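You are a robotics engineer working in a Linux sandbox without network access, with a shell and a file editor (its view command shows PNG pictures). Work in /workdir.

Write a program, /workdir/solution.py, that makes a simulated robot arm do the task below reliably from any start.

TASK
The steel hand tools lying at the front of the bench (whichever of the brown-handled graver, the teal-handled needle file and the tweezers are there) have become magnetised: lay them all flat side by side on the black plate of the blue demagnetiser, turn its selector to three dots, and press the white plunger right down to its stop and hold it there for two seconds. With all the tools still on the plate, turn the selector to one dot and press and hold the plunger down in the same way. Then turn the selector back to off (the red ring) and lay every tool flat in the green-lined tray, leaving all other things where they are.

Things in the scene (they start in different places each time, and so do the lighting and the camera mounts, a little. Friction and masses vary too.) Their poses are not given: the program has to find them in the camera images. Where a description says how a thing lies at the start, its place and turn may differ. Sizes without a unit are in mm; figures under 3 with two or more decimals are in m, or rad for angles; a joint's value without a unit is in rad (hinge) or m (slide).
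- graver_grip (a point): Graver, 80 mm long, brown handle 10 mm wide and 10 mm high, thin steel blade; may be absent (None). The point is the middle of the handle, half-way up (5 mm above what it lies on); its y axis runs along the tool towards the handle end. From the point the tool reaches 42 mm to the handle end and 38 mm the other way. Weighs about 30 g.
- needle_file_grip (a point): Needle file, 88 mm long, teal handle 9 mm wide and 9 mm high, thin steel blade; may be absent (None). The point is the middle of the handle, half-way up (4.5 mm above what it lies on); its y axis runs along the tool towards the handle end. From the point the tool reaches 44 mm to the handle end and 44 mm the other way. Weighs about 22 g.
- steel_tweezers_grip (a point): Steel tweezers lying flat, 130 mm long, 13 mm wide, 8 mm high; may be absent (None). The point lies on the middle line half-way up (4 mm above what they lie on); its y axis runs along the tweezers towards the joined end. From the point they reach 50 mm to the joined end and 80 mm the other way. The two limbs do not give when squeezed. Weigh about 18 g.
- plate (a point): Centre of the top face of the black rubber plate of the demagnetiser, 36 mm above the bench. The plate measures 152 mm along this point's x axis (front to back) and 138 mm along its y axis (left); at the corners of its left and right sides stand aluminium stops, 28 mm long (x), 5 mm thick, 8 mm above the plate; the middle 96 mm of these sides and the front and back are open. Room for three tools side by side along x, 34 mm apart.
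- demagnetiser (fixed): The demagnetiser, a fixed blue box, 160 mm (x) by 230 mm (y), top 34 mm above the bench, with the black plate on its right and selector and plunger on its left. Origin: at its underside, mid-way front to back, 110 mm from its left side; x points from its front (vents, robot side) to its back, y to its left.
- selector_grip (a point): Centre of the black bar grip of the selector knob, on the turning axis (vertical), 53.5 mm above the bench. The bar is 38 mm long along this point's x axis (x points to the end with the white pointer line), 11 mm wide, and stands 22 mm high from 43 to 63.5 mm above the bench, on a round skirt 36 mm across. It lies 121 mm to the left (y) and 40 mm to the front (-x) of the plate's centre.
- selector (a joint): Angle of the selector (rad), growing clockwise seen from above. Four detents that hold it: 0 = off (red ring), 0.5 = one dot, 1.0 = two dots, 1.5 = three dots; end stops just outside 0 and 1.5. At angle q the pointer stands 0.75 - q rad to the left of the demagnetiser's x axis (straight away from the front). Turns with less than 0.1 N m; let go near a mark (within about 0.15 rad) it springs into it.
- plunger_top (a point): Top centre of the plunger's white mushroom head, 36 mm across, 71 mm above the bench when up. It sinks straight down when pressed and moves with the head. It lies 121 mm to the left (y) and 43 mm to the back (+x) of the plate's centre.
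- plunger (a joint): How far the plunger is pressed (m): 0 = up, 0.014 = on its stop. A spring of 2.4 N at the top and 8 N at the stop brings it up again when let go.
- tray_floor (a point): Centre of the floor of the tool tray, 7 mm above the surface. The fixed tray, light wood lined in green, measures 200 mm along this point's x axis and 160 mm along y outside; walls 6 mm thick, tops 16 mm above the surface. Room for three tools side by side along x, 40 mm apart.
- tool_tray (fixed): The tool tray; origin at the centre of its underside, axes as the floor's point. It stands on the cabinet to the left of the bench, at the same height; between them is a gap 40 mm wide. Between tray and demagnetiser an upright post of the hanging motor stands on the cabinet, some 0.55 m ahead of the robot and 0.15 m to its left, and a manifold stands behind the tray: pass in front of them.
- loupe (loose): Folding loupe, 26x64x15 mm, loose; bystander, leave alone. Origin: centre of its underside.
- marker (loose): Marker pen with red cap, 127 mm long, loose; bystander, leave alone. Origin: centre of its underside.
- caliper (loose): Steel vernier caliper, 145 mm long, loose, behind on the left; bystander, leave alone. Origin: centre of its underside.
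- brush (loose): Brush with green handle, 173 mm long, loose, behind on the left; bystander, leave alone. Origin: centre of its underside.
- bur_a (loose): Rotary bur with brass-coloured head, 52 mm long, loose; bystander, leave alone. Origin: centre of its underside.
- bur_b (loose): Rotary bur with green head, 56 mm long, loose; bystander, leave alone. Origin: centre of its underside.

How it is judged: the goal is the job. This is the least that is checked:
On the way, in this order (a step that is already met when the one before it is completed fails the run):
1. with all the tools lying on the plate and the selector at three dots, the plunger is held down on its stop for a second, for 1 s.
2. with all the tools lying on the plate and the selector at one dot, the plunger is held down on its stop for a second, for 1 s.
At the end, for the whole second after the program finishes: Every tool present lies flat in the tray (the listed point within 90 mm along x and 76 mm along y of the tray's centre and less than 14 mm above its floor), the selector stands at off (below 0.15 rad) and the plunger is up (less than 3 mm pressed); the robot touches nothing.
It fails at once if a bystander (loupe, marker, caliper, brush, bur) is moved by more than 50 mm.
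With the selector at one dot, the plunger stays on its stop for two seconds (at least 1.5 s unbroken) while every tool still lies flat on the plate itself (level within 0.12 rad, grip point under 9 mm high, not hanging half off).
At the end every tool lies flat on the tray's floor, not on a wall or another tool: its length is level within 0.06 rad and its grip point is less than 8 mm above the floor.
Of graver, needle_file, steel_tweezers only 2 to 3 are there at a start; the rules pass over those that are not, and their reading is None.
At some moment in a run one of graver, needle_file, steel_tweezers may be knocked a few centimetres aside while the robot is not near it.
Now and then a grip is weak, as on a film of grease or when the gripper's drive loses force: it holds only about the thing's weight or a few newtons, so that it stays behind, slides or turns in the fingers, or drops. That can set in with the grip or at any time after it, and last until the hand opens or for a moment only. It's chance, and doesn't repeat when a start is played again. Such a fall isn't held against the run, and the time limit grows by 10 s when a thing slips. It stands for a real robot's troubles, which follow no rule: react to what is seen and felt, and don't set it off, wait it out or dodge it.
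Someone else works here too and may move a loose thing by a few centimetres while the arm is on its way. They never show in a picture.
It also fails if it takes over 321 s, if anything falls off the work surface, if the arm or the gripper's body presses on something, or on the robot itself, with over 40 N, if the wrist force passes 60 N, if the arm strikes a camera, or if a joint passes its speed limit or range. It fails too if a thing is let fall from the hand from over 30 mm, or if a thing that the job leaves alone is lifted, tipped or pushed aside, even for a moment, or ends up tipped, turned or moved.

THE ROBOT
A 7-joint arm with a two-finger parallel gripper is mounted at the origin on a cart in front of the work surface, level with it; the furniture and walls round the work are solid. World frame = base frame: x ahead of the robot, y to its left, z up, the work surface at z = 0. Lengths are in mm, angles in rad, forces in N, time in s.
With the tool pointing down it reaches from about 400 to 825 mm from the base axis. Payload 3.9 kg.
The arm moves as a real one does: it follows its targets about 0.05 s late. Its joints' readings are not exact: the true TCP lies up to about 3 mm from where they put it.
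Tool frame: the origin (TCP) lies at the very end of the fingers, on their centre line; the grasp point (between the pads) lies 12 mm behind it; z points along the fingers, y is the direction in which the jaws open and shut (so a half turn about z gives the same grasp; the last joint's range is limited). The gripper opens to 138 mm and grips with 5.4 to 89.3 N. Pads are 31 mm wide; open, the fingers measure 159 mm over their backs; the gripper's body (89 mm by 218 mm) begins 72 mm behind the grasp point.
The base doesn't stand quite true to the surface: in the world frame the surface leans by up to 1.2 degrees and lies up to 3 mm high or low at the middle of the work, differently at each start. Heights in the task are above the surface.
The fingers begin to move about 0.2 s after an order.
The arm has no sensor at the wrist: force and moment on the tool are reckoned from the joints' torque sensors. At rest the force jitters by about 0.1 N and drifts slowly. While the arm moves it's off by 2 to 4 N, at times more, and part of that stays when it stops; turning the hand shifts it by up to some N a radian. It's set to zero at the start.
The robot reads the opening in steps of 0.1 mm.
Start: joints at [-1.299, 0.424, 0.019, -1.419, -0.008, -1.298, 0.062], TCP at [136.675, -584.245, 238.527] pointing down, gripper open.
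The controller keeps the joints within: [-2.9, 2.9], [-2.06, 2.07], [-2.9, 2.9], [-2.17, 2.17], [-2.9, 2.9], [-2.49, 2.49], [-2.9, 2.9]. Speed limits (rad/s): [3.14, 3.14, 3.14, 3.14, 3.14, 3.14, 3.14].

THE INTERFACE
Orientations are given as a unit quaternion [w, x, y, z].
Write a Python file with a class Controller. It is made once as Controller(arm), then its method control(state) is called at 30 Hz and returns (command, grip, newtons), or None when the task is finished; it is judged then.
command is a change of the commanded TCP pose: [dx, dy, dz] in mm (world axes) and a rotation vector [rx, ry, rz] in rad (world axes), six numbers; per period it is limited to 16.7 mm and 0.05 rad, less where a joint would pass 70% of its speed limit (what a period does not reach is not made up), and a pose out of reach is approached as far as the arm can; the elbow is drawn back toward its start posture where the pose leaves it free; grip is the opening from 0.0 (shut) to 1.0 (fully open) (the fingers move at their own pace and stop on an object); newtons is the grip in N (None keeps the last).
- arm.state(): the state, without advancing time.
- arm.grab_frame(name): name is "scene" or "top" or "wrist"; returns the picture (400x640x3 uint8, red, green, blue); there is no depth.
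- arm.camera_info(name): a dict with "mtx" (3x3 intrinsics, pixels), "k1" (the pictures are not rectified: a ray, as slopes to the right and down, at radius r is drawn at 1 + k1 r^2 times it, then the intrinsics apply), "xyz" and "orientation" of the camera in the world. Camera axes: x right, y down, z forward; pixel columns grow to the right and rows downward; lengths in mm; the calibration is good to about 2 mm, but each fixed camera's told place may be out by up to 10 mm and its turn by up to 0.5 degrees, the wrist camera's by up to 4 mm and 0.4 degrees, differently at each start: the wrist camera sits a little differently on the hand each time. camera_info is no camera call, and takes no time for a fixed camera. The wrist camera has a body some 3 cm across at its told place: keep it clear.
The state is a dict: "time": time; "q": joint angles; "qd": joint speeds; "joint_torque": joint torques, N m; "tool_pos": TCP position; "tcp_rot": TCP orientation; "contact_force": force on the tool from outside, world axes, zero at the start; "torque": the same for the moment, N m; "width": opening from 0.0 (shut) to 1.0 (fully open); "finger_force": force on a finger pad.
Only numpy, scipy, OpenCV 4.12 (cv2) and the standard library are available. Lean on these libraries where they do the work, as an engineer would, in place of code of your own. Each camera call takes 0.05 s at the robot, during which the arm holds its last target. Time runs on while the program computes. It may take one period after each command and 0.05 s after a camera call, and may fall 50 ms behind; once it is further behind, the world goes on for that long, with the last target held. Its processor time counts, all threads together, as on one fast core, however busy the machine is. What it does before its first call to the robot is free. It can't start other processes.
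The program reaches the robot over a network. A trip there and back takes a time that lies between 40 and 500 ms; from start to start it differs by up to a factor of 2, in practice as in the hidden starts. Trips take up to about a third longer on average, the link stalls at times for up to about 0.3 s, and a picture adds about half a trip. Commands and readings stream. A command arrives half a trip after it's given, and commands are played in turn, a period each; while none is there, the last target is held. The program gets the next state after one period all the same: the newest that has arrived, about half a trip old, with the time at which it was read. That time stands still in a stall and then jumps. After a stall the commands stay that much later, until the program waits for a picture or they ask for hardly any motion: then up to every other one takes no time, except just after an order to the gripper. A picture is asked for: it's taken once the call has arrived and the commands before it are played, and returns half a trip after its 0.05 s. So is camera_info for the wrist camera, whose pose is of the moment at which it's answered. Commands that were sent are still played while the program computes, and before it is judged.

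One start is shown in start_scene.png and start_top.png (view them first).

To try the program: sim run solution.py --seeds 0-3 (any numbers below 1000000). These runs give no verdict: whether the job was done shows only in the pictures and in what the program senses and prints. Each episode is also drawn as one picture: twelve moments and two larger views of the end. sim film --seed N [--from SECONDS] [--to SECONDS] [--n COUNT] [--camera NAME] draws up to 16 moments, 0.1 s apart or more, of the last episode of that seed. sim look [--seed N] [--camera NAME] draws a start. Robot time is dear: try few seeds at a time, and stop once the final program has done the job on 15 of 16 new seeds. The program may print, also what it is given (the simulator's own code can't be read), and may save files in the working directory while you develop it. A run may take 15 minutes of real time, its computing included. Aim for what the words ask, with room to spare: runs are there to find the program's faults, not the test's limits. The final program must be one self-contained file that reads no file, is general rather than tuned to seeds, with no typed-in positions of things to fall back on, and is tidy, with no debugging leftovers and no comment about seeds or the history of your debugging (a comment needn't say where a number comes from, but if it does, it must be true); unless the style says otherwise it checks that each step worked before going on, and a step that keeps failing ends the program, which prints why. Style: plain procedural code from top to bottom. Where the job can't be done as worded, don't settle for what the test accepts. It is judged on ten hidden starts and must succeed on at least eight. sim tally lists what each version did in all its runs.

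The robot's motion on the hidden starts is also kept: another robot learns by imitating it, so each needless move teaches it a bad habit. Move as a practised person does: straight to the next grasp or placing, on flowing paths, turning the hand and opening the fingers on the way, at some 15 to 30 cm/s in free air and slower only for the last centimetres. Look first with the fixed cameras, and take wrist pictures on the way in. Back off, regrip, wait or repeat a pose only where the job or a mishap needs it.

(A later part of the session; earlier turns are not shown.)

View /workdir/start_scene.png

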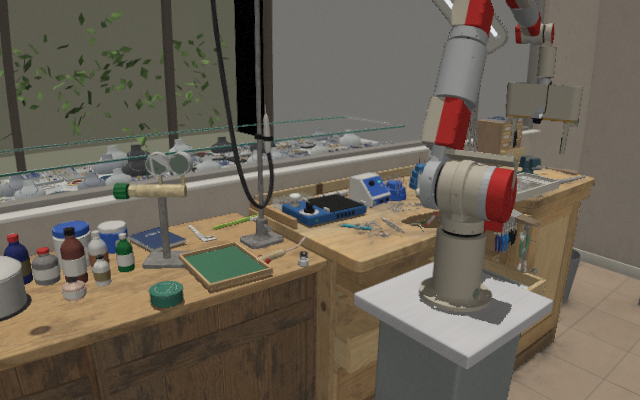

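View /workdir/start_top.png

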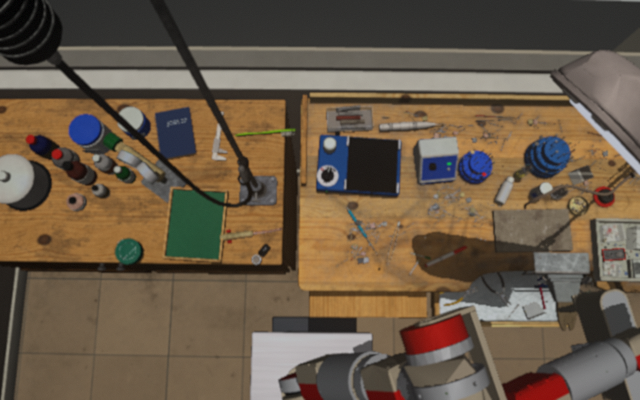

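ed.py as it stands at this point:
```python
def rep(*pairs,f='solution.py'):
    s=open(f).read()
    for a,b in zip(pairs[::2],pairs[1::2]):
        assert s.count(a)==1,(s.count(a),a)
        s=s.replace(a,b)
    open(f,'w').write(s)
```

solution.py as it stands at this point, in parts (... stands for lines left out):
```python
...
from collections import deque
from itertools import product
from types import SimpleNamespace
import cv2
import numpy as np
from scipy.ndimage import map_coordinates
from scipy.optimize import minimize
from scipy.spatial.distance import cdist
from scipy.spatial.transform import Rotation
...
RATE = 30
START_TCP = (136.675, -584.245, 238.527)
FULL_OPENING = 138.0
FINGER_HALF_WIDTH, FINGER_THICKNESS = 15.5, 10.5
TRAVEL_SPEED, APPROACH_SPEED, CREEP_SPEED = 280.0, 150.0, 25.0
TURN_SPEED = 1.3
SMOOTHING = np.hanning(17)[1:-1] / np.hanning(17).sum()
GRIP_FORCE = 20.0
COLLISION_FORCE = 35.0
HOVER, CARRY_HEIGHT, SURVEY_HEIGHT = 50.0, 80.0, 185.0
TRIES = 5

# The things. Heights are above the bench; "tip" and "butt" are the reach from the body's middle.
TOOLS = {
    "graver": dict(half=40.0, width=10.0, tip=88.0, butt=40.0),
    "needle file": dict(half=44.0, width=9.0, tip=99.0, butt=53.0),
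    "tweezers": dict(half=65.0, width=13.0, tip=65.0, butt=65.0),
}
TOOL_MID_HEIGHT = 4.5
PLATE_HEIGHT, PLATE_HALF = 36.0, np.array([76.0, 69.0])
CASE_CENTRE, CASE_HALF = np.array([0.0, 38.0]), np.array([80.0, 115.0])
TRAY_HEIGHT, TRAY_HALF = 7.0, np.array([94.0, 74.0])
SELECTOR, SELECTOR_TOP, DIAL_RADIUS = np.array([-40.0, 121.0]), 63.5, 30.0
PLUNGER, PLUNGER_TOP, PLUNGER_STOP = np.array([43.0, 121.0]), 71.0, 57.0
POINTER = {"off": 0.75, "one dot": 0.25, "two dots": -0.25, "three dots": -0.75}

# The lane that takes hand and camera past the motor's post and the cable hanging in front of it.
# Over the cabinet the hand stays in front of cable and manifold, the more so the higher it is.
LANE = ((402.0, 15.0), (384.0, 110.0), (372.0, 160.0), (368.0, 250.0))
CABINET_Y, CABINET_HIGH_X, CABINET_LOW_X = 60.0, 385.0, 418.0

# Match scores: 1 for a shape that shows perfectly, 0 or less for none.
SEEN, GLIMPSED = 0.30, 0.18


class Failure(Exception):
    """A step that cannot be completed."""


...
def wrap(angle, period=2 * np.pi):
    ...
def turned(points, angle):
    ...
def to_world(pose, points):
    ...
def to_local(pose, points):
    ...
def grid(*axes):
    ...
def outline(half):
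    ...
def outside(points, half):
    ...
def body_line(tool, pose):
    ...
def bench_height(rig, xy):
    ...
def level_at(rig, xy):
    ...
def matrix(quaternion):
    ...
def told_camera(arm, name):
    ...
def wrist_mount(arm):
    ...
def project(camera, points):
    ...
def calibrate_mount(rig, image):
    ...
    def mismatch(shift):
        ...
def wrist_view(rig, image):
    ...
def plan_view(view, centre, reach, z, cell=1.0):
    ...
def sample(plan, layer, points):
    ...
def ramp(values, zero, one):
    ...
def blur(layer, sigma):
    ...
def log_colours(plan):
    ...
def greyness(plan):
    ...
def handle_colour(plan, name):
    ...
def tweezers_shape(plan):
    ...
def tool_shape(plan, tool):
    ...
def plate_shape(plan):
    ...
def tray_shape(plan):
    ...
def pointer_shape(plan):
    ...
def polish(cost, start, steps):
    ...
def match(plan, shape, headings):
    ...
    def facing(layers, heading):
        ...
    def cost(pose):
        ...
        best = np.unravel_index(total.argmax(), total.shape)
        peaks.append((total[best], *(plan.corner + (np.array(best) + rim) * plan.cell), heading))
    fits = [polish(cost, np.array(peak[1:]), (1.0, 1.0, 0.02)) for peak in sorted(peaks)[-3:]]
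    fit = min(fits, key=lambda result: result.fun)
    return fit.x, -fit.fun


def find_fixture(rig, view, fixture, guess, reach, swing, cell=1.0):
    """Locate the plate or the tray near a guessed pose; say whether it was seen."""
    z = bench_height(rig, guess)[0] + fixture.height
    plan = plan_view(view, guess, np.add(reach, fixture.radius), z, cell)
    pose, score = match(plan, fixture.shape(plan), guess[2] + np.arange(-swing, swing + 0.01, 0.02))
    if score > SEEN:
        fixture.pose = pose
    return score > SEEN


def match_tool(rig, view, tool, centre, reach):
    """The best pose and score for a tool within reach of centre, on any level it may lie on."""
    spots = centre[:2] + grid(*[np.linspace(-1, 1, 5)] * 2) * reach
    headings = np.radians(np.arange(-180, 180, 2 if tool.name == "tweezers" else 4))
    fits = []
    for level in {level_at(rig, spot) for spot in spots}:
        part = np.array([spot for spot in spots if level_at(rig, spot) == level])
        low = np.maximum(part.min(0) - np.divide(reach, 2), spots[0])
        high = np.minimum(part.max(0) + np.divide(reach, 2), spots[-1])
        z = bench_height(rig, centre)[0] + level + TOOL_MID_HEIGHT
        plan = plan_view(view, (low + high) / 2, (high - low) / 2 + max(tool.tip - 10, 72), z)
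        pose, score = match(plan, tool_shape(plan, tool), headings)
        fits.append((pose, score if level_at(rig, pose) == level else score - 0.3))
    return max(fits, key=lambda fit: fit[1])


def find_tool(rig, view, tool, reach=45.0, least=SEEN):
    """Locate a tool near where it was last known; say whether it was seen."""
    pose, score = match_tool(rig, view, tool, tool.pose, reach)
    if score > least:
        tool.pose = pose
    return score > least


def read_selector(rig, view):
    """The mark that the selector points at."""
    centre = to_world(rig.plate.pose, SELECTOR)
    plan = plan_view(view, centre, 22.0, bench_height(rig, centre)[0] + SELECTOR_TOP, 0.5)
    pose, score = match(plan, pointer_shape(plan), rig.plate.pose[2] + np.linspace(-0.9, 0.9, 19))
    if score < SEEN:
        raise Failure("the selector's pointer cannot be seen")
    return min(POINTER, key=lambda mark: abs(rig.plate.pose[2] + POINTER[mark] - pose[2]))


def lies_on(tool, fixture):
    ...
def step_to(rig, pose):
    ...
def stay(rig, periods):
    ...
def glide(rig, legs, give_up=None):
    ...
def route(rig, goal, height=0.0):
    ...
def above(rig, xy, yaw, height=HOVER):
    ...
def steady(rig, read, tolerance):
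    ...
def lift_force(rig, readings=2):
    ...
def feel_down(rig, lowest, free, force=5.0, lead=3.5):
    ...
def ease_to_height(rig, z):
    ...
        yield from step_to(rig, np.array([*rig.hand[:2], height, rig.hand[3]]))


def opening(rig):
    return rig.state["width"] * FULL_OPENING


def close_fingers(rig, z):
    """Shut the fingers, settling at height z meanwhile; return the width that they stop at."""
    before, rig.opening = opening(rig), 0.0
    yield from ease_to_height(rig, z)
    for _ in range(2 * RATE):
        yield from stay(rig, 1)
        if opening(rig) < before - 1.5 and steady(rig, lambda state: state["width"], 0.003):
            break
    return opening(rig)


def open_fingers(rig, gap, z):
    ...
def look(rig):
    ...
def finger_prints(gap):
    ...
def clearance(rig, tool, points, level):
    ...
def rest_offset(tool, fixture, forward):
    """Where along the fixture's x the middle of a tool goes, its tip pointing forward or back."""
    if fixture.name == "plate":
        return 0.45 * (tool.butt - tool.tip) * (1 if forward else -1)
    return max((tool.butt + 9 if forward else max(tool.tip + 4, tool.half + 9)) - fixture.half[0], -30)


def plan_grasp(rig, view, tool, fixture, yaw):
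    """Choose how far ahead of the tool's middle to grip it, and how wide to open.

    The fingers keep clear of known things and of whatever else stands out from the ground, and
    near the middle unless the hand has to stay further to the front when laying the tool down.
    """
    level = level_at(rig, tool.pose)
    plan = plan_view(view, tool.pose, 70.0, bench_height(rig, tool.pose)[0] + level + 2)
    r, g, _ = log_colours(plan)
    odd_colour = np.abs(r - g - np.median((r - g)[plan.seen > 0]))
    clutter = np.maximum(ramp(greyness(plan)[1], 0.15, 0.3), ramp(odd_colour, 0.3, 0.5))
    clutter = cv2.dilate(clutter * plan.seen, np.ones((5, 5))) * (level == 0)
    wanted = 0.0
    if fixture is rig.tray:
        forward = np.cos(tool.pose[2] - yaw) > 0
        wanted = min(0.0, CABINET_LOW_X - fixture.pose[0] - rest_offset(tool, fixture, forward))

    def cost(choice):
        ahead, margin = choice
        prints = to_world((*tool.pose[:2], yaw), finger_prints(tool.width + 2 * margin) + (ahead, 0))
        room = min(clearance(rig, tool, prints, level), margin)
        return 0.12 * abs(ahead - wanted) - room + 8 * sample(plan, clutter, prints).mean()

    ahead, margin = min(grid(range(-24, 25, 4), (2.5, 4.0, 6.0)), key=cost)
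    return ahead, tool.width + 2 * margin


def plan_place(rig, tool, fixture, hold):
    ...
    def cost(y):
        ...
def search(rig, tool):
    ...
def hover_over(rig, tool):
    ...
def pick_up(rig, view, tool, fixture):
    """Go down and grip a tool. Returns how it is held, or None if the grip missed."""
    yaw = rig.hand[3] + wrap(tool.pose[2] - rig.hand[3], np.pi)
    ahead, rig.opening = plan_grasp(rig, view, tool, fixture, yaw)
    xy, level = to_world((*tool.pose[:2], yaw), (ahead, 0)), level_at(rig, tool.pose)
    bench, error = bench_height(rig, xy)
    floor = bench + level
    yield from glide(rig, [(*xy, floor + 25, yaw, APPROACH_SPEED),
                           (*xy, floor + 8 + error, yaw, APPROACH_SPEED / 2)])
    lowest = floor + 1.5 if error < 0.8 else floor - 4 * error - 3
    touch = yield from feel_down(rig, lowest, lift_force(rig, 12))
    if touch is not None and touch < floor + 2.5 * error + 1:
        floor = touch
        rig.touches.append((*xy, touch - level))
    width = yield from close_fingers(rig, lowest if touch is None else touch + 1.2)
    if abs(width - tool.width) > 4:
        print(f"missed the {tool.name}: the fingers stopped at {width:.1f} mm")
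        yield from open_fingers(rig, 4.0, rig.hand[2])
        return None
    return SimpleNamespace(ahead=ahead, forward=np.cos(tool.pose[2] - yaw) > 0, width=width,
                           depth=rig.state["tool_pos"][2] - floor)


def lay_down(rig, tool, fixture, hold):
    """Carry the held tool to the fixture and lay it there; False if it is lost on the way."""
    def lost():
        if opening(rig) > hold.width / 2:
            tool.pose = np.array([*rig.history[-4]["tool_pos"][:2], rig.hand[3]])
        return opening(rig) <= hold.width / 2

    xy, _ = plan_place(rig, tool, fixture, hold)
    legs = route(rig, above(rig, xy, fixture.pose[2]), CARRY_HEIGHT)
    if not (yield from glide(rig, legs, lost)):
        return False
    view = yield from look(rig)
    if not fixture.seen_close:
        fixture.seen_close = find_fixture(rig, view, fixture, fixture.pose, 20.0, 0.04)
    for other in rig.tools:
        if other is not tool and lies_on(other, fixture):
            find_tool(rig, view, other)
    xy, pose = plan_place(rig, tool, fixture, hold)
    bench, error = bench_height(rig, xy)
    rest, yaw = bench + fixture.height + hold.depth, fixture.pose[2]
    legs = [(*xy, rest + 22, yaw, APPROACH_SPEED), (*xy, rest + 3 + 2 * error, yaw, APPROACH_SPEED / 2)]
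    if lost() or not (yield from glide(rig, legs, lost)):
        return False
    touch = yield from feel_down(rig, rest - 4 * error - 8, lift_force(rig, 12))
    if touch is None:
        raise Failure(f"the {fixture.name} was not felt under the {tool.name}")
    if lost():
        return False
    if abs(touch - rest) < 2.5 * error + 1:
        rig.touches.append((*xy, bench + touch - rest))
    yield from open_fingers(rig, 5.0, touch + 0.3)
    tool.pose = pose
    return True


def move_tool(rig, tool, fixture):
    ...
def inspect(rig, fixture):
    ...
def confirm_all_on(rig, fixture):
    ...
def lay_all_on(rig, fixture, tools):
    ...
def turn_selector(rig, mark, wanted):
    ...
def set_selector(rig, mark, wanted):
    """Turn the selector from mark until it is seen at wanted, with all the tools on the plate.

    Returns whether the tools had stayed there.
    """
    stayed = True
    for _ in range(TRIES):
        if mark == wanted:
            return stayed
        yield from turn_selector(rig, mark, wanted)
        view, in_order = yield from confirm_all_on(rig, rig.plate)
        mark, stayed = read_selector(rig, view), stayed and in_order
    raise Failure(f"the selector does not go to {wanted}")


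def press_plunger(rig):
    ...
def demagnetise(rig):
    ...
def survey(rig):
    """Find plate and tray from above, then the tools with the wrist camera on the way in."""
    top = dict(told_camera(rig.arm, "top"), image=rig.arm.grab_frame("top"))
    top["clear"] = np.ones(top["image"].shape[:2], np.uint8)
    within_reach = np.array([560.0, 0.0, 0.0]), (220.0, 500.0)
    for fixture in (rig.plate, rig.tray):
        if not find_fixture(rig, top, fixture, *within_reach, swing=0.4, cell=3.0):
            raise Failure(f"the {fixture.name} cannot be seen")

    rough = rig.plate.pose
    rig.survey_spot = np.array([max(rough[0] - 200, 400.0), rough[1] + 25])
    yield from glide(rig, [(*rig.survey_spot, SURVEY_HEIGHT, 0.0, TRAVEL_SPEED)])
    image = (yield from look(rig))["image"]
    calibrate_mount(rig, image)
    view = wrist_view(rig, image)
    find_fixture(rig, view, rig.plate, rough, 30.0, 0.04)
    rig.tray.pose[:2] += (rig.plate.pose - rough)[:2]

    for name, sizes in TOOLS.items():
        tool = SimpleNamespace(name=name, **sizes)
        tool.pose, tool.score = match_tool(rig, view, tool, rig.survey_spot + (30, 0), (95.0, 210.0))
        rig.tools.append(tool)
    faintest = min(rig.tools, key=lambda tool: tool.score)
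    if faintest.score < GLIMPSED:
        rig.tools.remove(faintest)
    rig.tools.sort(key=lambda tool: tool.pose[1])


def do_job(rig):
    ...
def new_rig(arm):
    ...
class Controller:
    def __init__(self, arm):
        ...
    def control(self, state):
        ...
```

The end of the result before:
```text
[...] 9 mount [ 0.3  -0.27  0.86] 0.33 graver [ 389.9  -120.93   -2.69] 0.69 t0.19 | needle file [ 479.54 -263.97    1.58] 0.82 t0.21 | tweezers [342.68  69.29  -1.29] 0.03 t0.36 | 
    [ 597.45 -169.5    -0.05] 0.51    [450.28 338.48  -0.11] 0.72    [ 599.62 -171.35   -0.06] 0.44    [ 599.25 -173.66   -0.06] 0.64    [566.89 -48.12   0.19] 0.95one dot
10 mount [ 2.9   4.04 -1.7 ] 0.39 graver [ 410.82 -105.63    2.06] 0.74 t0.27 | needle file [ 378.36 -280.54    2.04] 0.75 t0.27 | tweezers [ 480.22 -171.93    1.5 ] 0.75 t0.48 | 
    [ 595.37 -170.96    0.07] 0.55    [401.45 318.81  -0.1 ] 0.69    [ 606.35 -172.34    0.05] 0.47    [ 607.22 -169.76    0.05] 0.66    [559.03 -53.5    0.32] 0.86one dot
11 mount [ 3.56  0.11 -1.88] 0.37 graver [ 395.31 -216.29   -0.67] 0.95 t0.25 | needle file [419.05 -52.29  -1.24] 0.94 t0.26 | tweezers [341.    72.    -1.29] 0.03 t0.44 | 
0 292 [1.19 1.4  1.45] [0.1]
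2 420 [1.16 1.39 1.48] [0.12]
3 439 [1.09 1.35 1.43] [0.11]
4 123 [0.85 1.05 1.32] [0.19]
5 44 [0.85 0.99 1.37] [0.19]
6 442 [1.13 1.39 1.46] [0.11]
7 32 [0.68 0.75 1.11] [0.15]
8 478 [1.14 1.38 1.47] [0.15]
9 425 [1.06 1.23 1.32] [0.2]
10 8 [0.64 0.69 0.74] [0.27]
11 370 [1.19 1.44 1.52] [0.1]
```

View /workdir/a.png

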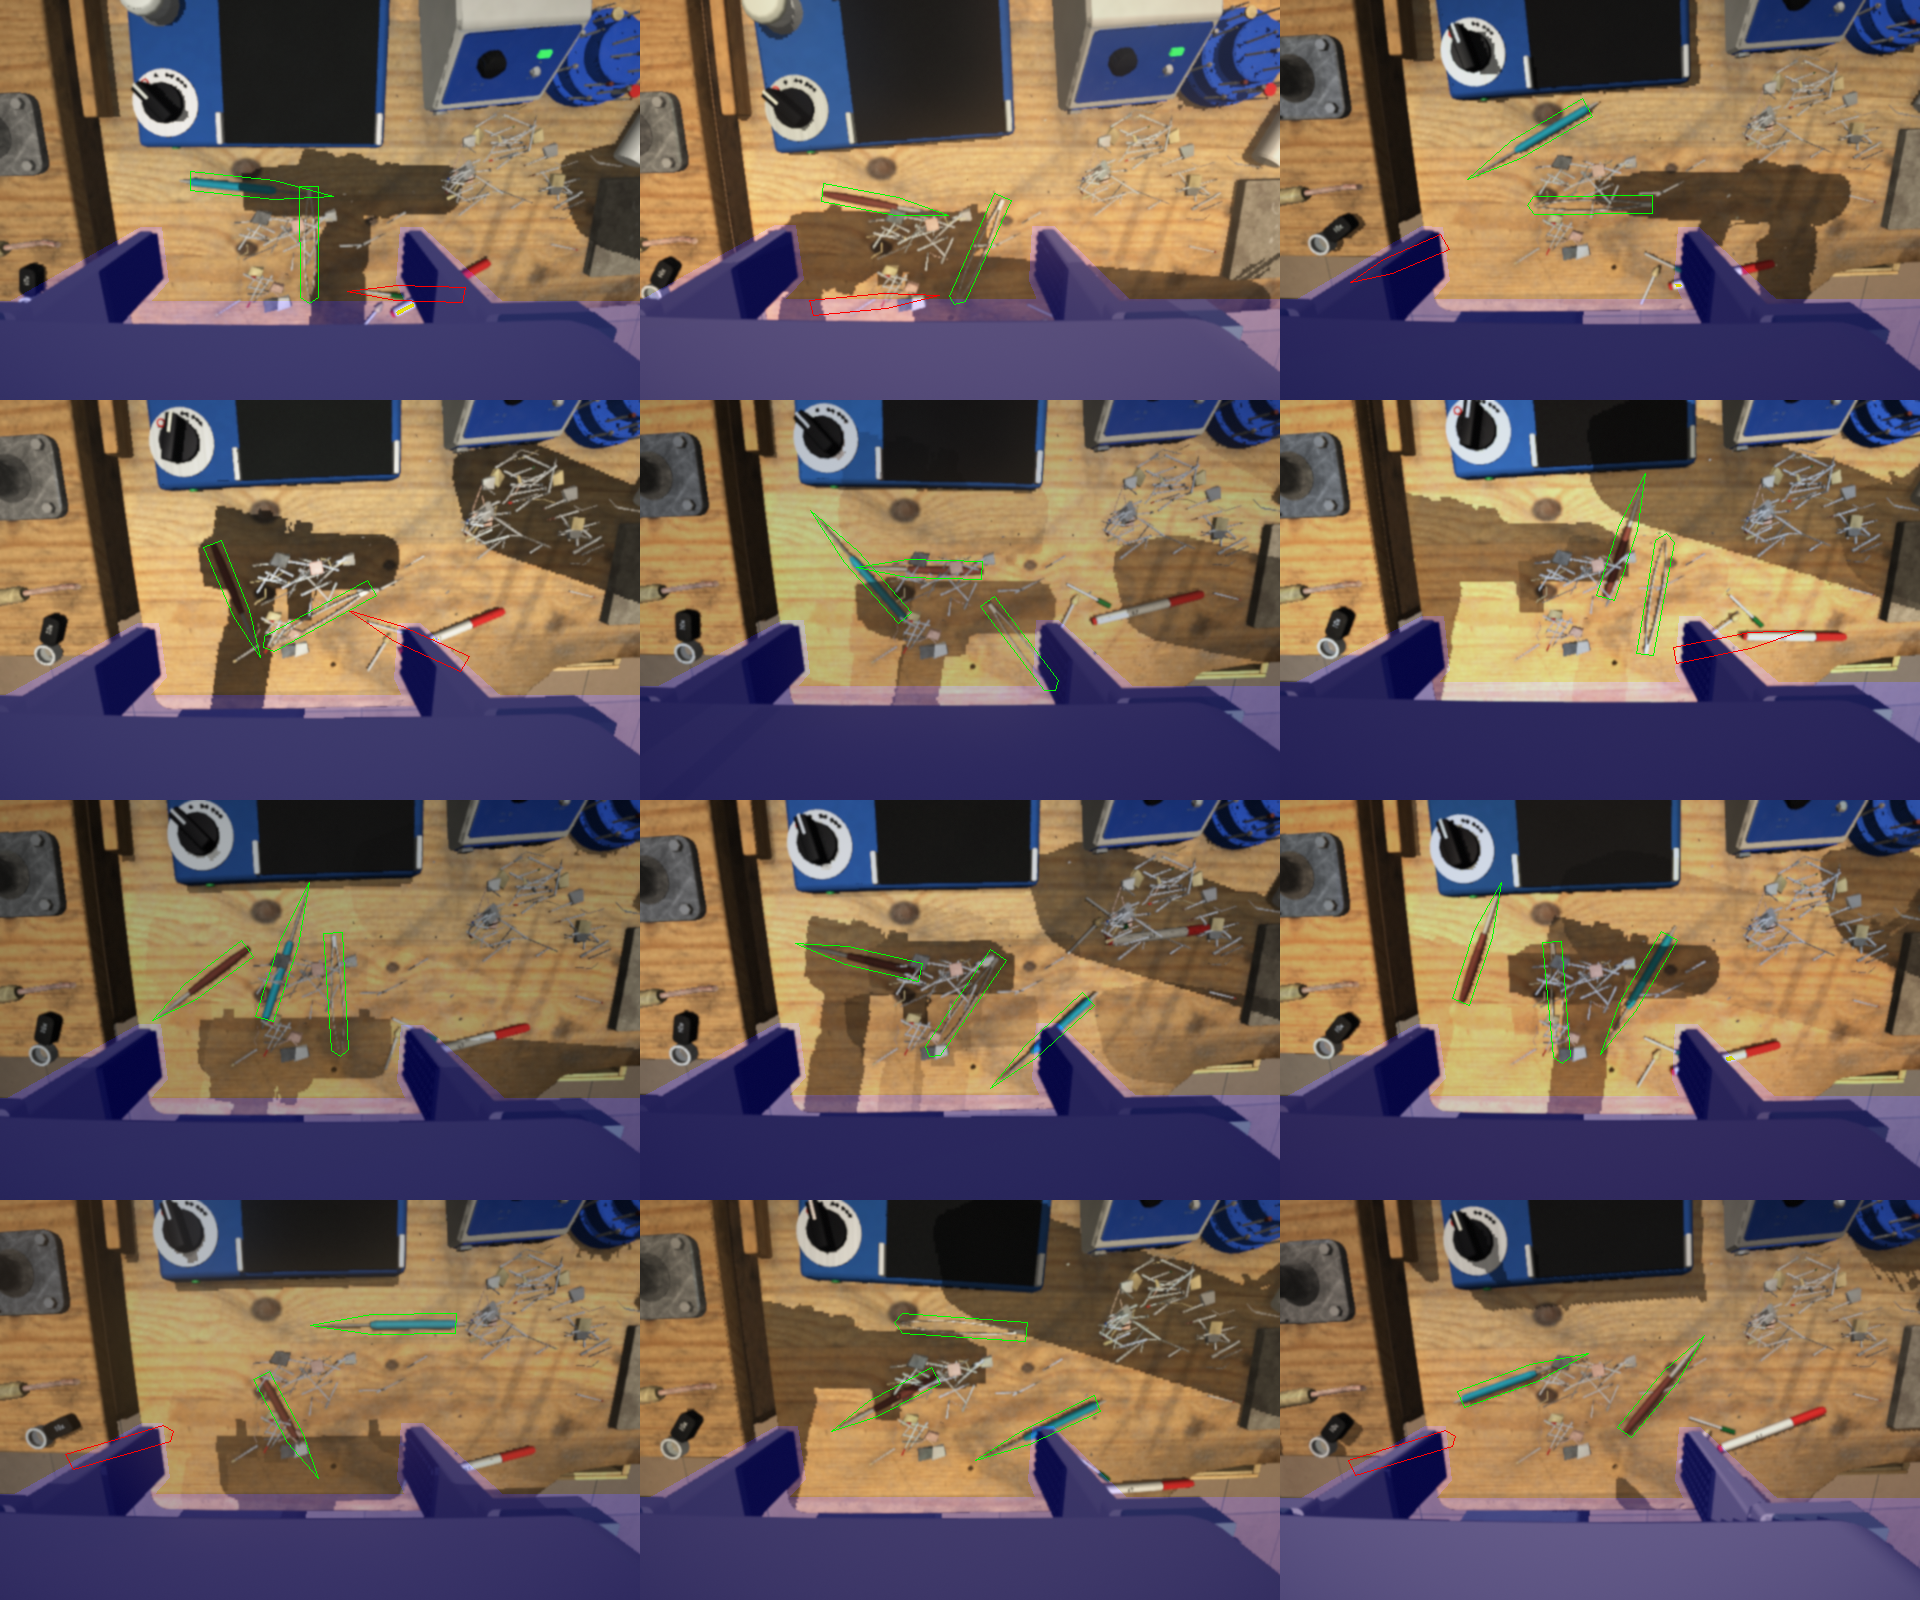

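```bash
cd /workdir; python3 - <<'E'
from ed import rep
rep('tip=88.0, butt=40.0','tip=88.0, butt=40.0, least_score=0.3','tip=99.0, butt=53.0','tip=99.0, butt=53.0, least_score=0.3','tip=65.0, butt=65.0','tip=65.0, butt=65.0, least_score=0.17',
'SEEN, GLIMPSED = 0.30, 0.18','SEEN = 0.25',
'reach=45.0, least=SEEN','reach=45.0','if score > least:','if score > tool.least_score:','return score > least','return score > tool.least_score',
'key=lambda tool: tool.score)','key=lambda tool: tool.score - tool.least_score)','< GLIMPSED','< faintest.least_score')
E
cat > hooks.py <<'E'

import pickle as _pk
np.set_printoptions(precision=2,suppress=True)
_D=dict(log=[],views=[],ev=[]); _R=[None]
_print=print
def print(*a): _print('%.1f'%_R[0].state['time'],*a); _ev(*a)
def _ev(*a): _D['ev'].append('%.1f v%d '%(_R[0].state['time'],len(_D['views'])-1)+' '.join(map(str,a)))
def _hook(name,fmt,gen=False):
    f=globals()[name]
    def g(*a,**k):
        r=yield from f(*a,**k); _ev(name,*fmt(r,*a)); return r
    def h(*a,**k):
        r=f(*a,**k); _ev(name,*fmt(r,*a)); return r
    globals()[name]=g if gen else h
def _lk(r,rig): _D['views'].append((rig.state['time'],r)); return rig.hand,rig.state['tool_pos']-rig.hand[:3]
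_hook('look',_lk,1)
_hook('match_tool',lambda r,rig,v,t,c,re:(t.name,r[0],round(r[1],2),'d',r[0][:2]-c[:2]))
_hook('find_fixture',lambda r,rig,v,f,*a:(f.name,r,f.pose))
_hook('read_selector',lambda r,*a:(r,))
_hook('plan_grasp',lambda r,*a:r)
_hook('feel_down',lambda r,rig,low,free,*a:(r and round(r,1),'low %.1f free %.1f F %.1f'%(low,free,lift_force(rig)),rig.hand,np.array(bench_height(rig,rig.hand))),1)
_hook('close_fingers',lambda r,rig,z:(round(r,1),rig.state['tool_pos']-rig.hand[:3],rig.state['finger_force']),1)
_C=Controller
class Controller(_C):
    def control(s,st):
        _R[0]=s.rig; r=_C.control(s,st); _D['log'].append((st,s.rig.hand.copy(),s.rig.opening))
        if r is None:
            n=int(s.rig.arm.camera_info('top')['xyz'][0]*1000); _print('id',n)
            _D['fix']=(s.rig.plate.pose,s.rig.tray.pose,s.rig.touches)
            _pk.dump(_D,open('d/r_%d.pkl'%n,'wb'))
        return r
E
cat > show.py <<'E'
import pickle,sys,cv2,numpy as np
D=pickle.load(open(f'd/r_{sys.argv[1]}.pkl','rb'))
if len(sys.argv)==2: print('\n'.join(D['ev']))
else:
  idx=range(len(D['views'])) if sys.argv[2]=='all' else map(int,sys.argv[2:])
  I=[cv2.putText(D['views'][i][1]['image'][:340,:,::-1].copy(),f'v{i} %.1f'%D['views'][i][0],(5,335),0,.6,(0,255,255),1) for i in idx]
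  n=3 if len(I)<16 else 4
  while len(I)%n: I.append(I[0]*0)
  im=np.vstack([np.hstack(I[i:i+n]) for i in range(0,len(I),n)])
  cv2.imwrite('a.png',cv2.resize(im,None,fx=3/n,fy=3/n,interpolation=cv2.INTER_AREA))
E
cat solution.py hooks.py > dev.py; sim run dev.py --seeds 6; python3 show.py 255351;python3 show.py 255351 all
```

View /workdir/a.png

```text
seed 6: ran (93.27 s, 5.03 s of it while the program computed)
  peaks (forces smoothed over 0.04 s; joint_speed as a share of its limit): {'wrist_N': 36.59, 'joint_speed': 0.69}; upsets: ['graver knocked at 61.8 s']
  printed:
    82.0 the tweezers does not lie properly on the tray
    83.1 the tweezers is not where it was
    91.5 stopped: the tweezers cannot be found
    id 255351
seed 6 drawn, picture: /workdir/pics/film_14_6.png
1 run
0.0 v-1 find_fixture plate True [ 605.38 -180.23    0.04]
0.0 v-1 find_fixture tray True [448.9  323.58  -0.09]
3.3 v0 look [ 405.38 -155.23  185.      0.  ] [-2.99 -0.93 -0.52]
3.3 v0 find_fixture plate True [ 605.11 -178.18    0.04]
3.3 v0 match_tool graver [434.61 -56.52   2.19] 0.81 d [-0.77 98.71]
3.3 v0 match_tool needle file [ 422.13 -118.57   -0.34] 0.77 d [-13.25  36.66]
3.3 v0 match_tool tweezers [ 408.44 -182.97   -3.08] 0.82 d [-26.94 -27.74]
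5.8 v1 look [ 408.44 -182.97   50.      0.07] [2.43 1.07 0.86]
5.8 v1 match_tool tweezers [ 407.28 -180.02   -3.07] 0.87 d [-1.15  2.95]
5.8 v1 plan_grasp 0.0 25.0
7.3 v1 feel_down 2.7 low -17.5 free -0.8 F 27.2 [ 407.28 -180.02   -0.74    0.07] [0.   3.63]
7.8 v1 close_fingers 12.5 [-0.63  3.74 -1.13] 31.454358782189434
9.5 v2 look [ 606.47 -216.16   88.2     0.04] [-1.27 -0.2  -0.33]
9.5 v2 find_fixture plate True [ 604.62 -177.32    0.03]
11.4 v2 feel_down 34.8 low 20.0 free 0.7 F 7.8 [ 605.88 -215.3    31.4     0.03] [2.2  2.57]
13.5 v3 look [ 422.13 -118.57   52.27   -0.34] [0.91 1.26 0.24]
13.5 v3 match_tool needle file [ 425.63 -119.35   -0.35] 0.53 d [ 3.5  -0.79]
13.5 v3 plan_grasp 0.0 21.0
15.2 v3 feel_down None low 3.7 free 0.1 F 1.0 [ 425.63 -119.35    3.7    -0.35] [2.2  0.78]
15.7 v3 close_fingers 9.0 [-0.15  0.37 -0.16] 19.994593262672424
17.4 v4 look [ 583.93 -178.01   85.26    0.03] [-0.25  2.57 -0.17]
17.4 v4 match_tool tweezers [ 607.89 -213.9    -3.11] 0.99 d [2.01 1.4 ]
18.9 v4 feel_down 36.0 low 26.4 free 0.9 F 13.8 [ 583.93 -178.01   32.48    0.03] [-0.74  0.56]
21.0 v5 look [434.61 -56.52  51.54  -0.95] [ 0.34  1.39 -0.23]
21.0 v5 match_tool graver [433.37 -57.05   2.17] 0.39 d [-1.24 -0.53]
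21.0 v5 plan_grasp 0.0 22.0
22.5 v5 feel_down 2.8 low -6.3 free 0.5 F 27.0 [433.37 -57.05  -0.65  -0.97] [1.57 1.21]
23.0 v5 close_fingers 9.5 [-4.28 -3.08 -1.24] 29.22704412222174
24.8 v6 look [ 624.94 -138.63   84.39    0.03] [-0.35  4.11 -0.63]
24.8 v6 match_tool tweezers [ 609.15 -212.99   -3.12] 0.76 d [1.26 0.91]
24.8 v6 match_tool needle file [ 583.03 -175.83    0.04] 0.68 d [-0.9   2.18]
26.2 v6 feel_down 36.2 low 24.0 free -0.5 F 6.5 [ 624.94 -138.63   32.79    0.03] [-1.61  0.58]
28.1 v7 look [560.62 -57.72  99.08   0.03] [0.5  0.76 1.03]
28.1 v7 match_tool tweezers [ 607.14 -217.54   -3.13] 0.9 d [-2.01 -4.56]
28.1 v7 match_tool needle file [ 581.   -180.2     0.04] 0.92 d [-2.03 -4.38]
28.1 v7 match_tool graver [ 630.76 -139.25   -3.1 ] 0.98 d [ 5.82 -0.62]
28.1 v7 find_fixture plate True [ 603.11 -177.65    0.03]
28.1 v7 read_selector off
30.1 v7 close_fingers 11.0 [-0.73 -0.61 -0.88] 20.01725345849991
33.7 v8 look [559.65 -57.85  99.1    0.03] [ 0.29 -0.28  0.99]
33.7 v8 match_tool tweezers [ 606.94 -216.57   -3.12] 0.93 d [-0.21  0.98]
33.7 v8 match_tool needle file [ 581.06 -179.32    0.04] 0.92 d [0.06 0.88]
33.7 v8 match_tool graver [ 630.68 -138.36   -3.1 ] 0.98 d [-0.08  0.89]
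33.7 v8 read_selector three dots
35.9 v8 feel_down 55.1 low 45.1 free 1.6 F 15.4 [642.62 -55.47  51.16   0.03] [0.12 0.77]
39.8 v8 close_fingers 11.0 [-0.84  0.46 -0.48] 20.02087712287903
42.7 v9 look [559.65 -57.85  99.1    0.03] [-0.5   0.08 -0.46]
42.7 v9 match_tool tweezers [ 607.45 -217.1    -3.12] 0.91 d [ 0.51 -0.54]
42.7 v9 match_tool needle file [ 581.9  -179.67    0.04] 0.92 d [ 0.84 -0.35]
42.7 v9 match_tool graver [ 631.55 -138.72   -3.1 ] 0.98 d [ 0.87 -0.36]
42.7 v9 read_selector one dot
45.1 v9 feel_down 55.2 low 45.1 free -0.6 F 11.5 [642.62 -55.47  51.24   0.03] [0.12 0.77]
49.2 v9 close_fingers 11.0 [-0.84 -0.33 -0.16] 20.010318160057068
52.2 v10 look [559.65 -57.85  99.1    0.03] [-0.8  -0.88  1.34]
52.2 v10 match_tool tweezers [ 607.1  -217.91   -3.12] 0.92 d [-0.35 -0.81]
52.2 v10 match_tool needle file [ 581.75 -180.5     0.04] 0.92 d [-0.15 -0.83]
52.2 v10 match_tool graver [ 630.72 -139.35   -3.1 ] 0.98 d [-0.83 -0.62]
52.2 v10 read_selector off
53.5 v11 look [ 630.72 -139.35   85.37    0.04] [-0.36  3.64 -0.6 ]
53.5 v11 match_tool graver [ 631.91 -141.16   -3.12] 0.65 d [ 1.18 -1.81]
53.5 v11 plan_grasp -24.0 22.0
55.0 v11 feel_down None low 37.1 free 0.0 F 0.6 [ 607.92 -141.76   37.11    0.03] [-0.39  0.34]
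55.5 v11 close_fingers 9.5 [ 0.28  0.08 -0.31] 19.99483734369278
58.5 v12 look [385.   290.21  62.16  -0.09] [-1.01 -0.82  0.37]
58.5 v12 find_fixture tray True [440.7  323.53  -0.11]
60.2 v12 feel_down 12.3 low -4.7 free -0.7 F 13.5 [410.74 288.57   8.84  -0.11] [5.25 2.52]
63.5 v13 look [ 581.75 -180.5    85.54    0.04] [-0.05  4.5   0.21]
63.5 v13 match_tool needle file [ 583.54 -178.6     0.01] 0.6 d [1.79 1.9 ]
63.5 v13 plan_grasp 0.0 21.0
65.0 v13 feel_down None low 37.0 free 0.6 F -0.3 [ 583.54 -178.6    37.03    0.01] [-0.47  0.28]
65.5 v13 close_fingers 9.0 [-0.59 -0.05 -1.1 ] 19.985480904579163
68.5 v14 look [385.   326.78  61.32  -0.11] [-0.51 -0.04  0.44]
68.5 v14 match_tool graver [388.33 326.96   0.  ] -0.18 d [-46.27  40.99]
70.3 v14 feel_down 11.2 low 1.4 free -0.3 F 15.4 [410.88 326.78   7.74  -0.11] [4.32 0.58]
73.9 v15 look [ 607.1  -217.91   84.87    0.02] [ 1.08  5.96 -0.12]
73.9 v15 match_tool tweezers [ 608.75 -213.98   -3.12] 0.59 d [1.65 3.93]
73.9 v15 plan_grasp -4.0 25.0
75.5 v15 feel_down None low 36.4 free 0.2 F -1.7 [ 604.75 -214.05   36.43    0.02] [-1.07  0.34]
76.0 v15 close_fingers 12.5 [-0.58  0.01 -1.16] 20.000305945177388
79.4 v16 look [385.   363.91  61.04  -0.11] [-0.53  0.16  0.42]
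79.4 v16 match_tool needle file [410.43 326.08  -0.1 ] 0.97 d [-0.45 -0.71]
79.4 v16 match_tool graver [449.97 240.46  -0.09] -0.23 d [ 15.37 -45.51]
80.5 v16 feel_down 20.1 low 1.3 free 1.3 F 23.0 [420.96 363.91  15.43  -0.11] [4.04 0.52]
82.0 v17 look [385.   363.91  81.04  -0.11] [-1.3   0.75  0.06]
82.0 v17 match_tool tweezers [377.96 358.47   0.04] 0.01 d [-46.98  -5.  ]
82.0 v17 match_tool needle file [408.8  327.38  -0.1 ] 0.97 d [-1.63  1.3 ]
82.0 v17 match_tool graver [420.96 243.8    3.04] -0.33 d [-13.64 -42.17]
82.0 v17 the tweezers does not lie properly on the tray
83.1 v18 look [385.   363.47  60.99  -0.11] [ 0.32 -0.5   0.22]
83.1 v18 match_tool tweezers [378.69 357.49   0.04] 0.04 d [-46.25  -5.98]
83.1 v18 the tweezers is not where it was
84.2 v19 look [368.   363.47 141.48   0.  ] [-0.64 -1.17 -1.34]
84.2 v19 match_tool tweezers [320.01 253.13  -3.08] 0.1 d [ -92.99 -110.35]
85.8 v20 look [368.   323.53 140.67   0.  ] [-1.98  2.95  0.56]
85.8 v20 match_tool tweezers [290.92 494.24  -3.14] 0.05 d [-122.08  170.71]
87.5 v21 look [368.   160.   134.15   0.  ] [0.29 1.6  0.21]
87.5 v21 match_tool tweezers [310.15 354.75  -1.24] 0.03 d [-102.85  194.75]
89.8 v22 look [ 405.38 -155.23  132.58    0.  ] [ 0.28  2.95 -0.09]
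89.8 v22 match_tool tweezers [ 347.81 -294.94   -2.15] 0.09 d [-102.57 -139.72]
91.5 v23 look [ 558.11 -177.65  165.9     0.  ] [-0.56  0.19 -1.59]
91.5 v23 match_tool tweezers [ 487.33 -326.77   -2.  ] 0.08 d [-115.78 -149.12]
91.5 v23 stopped: the tweezers cannot be found
```

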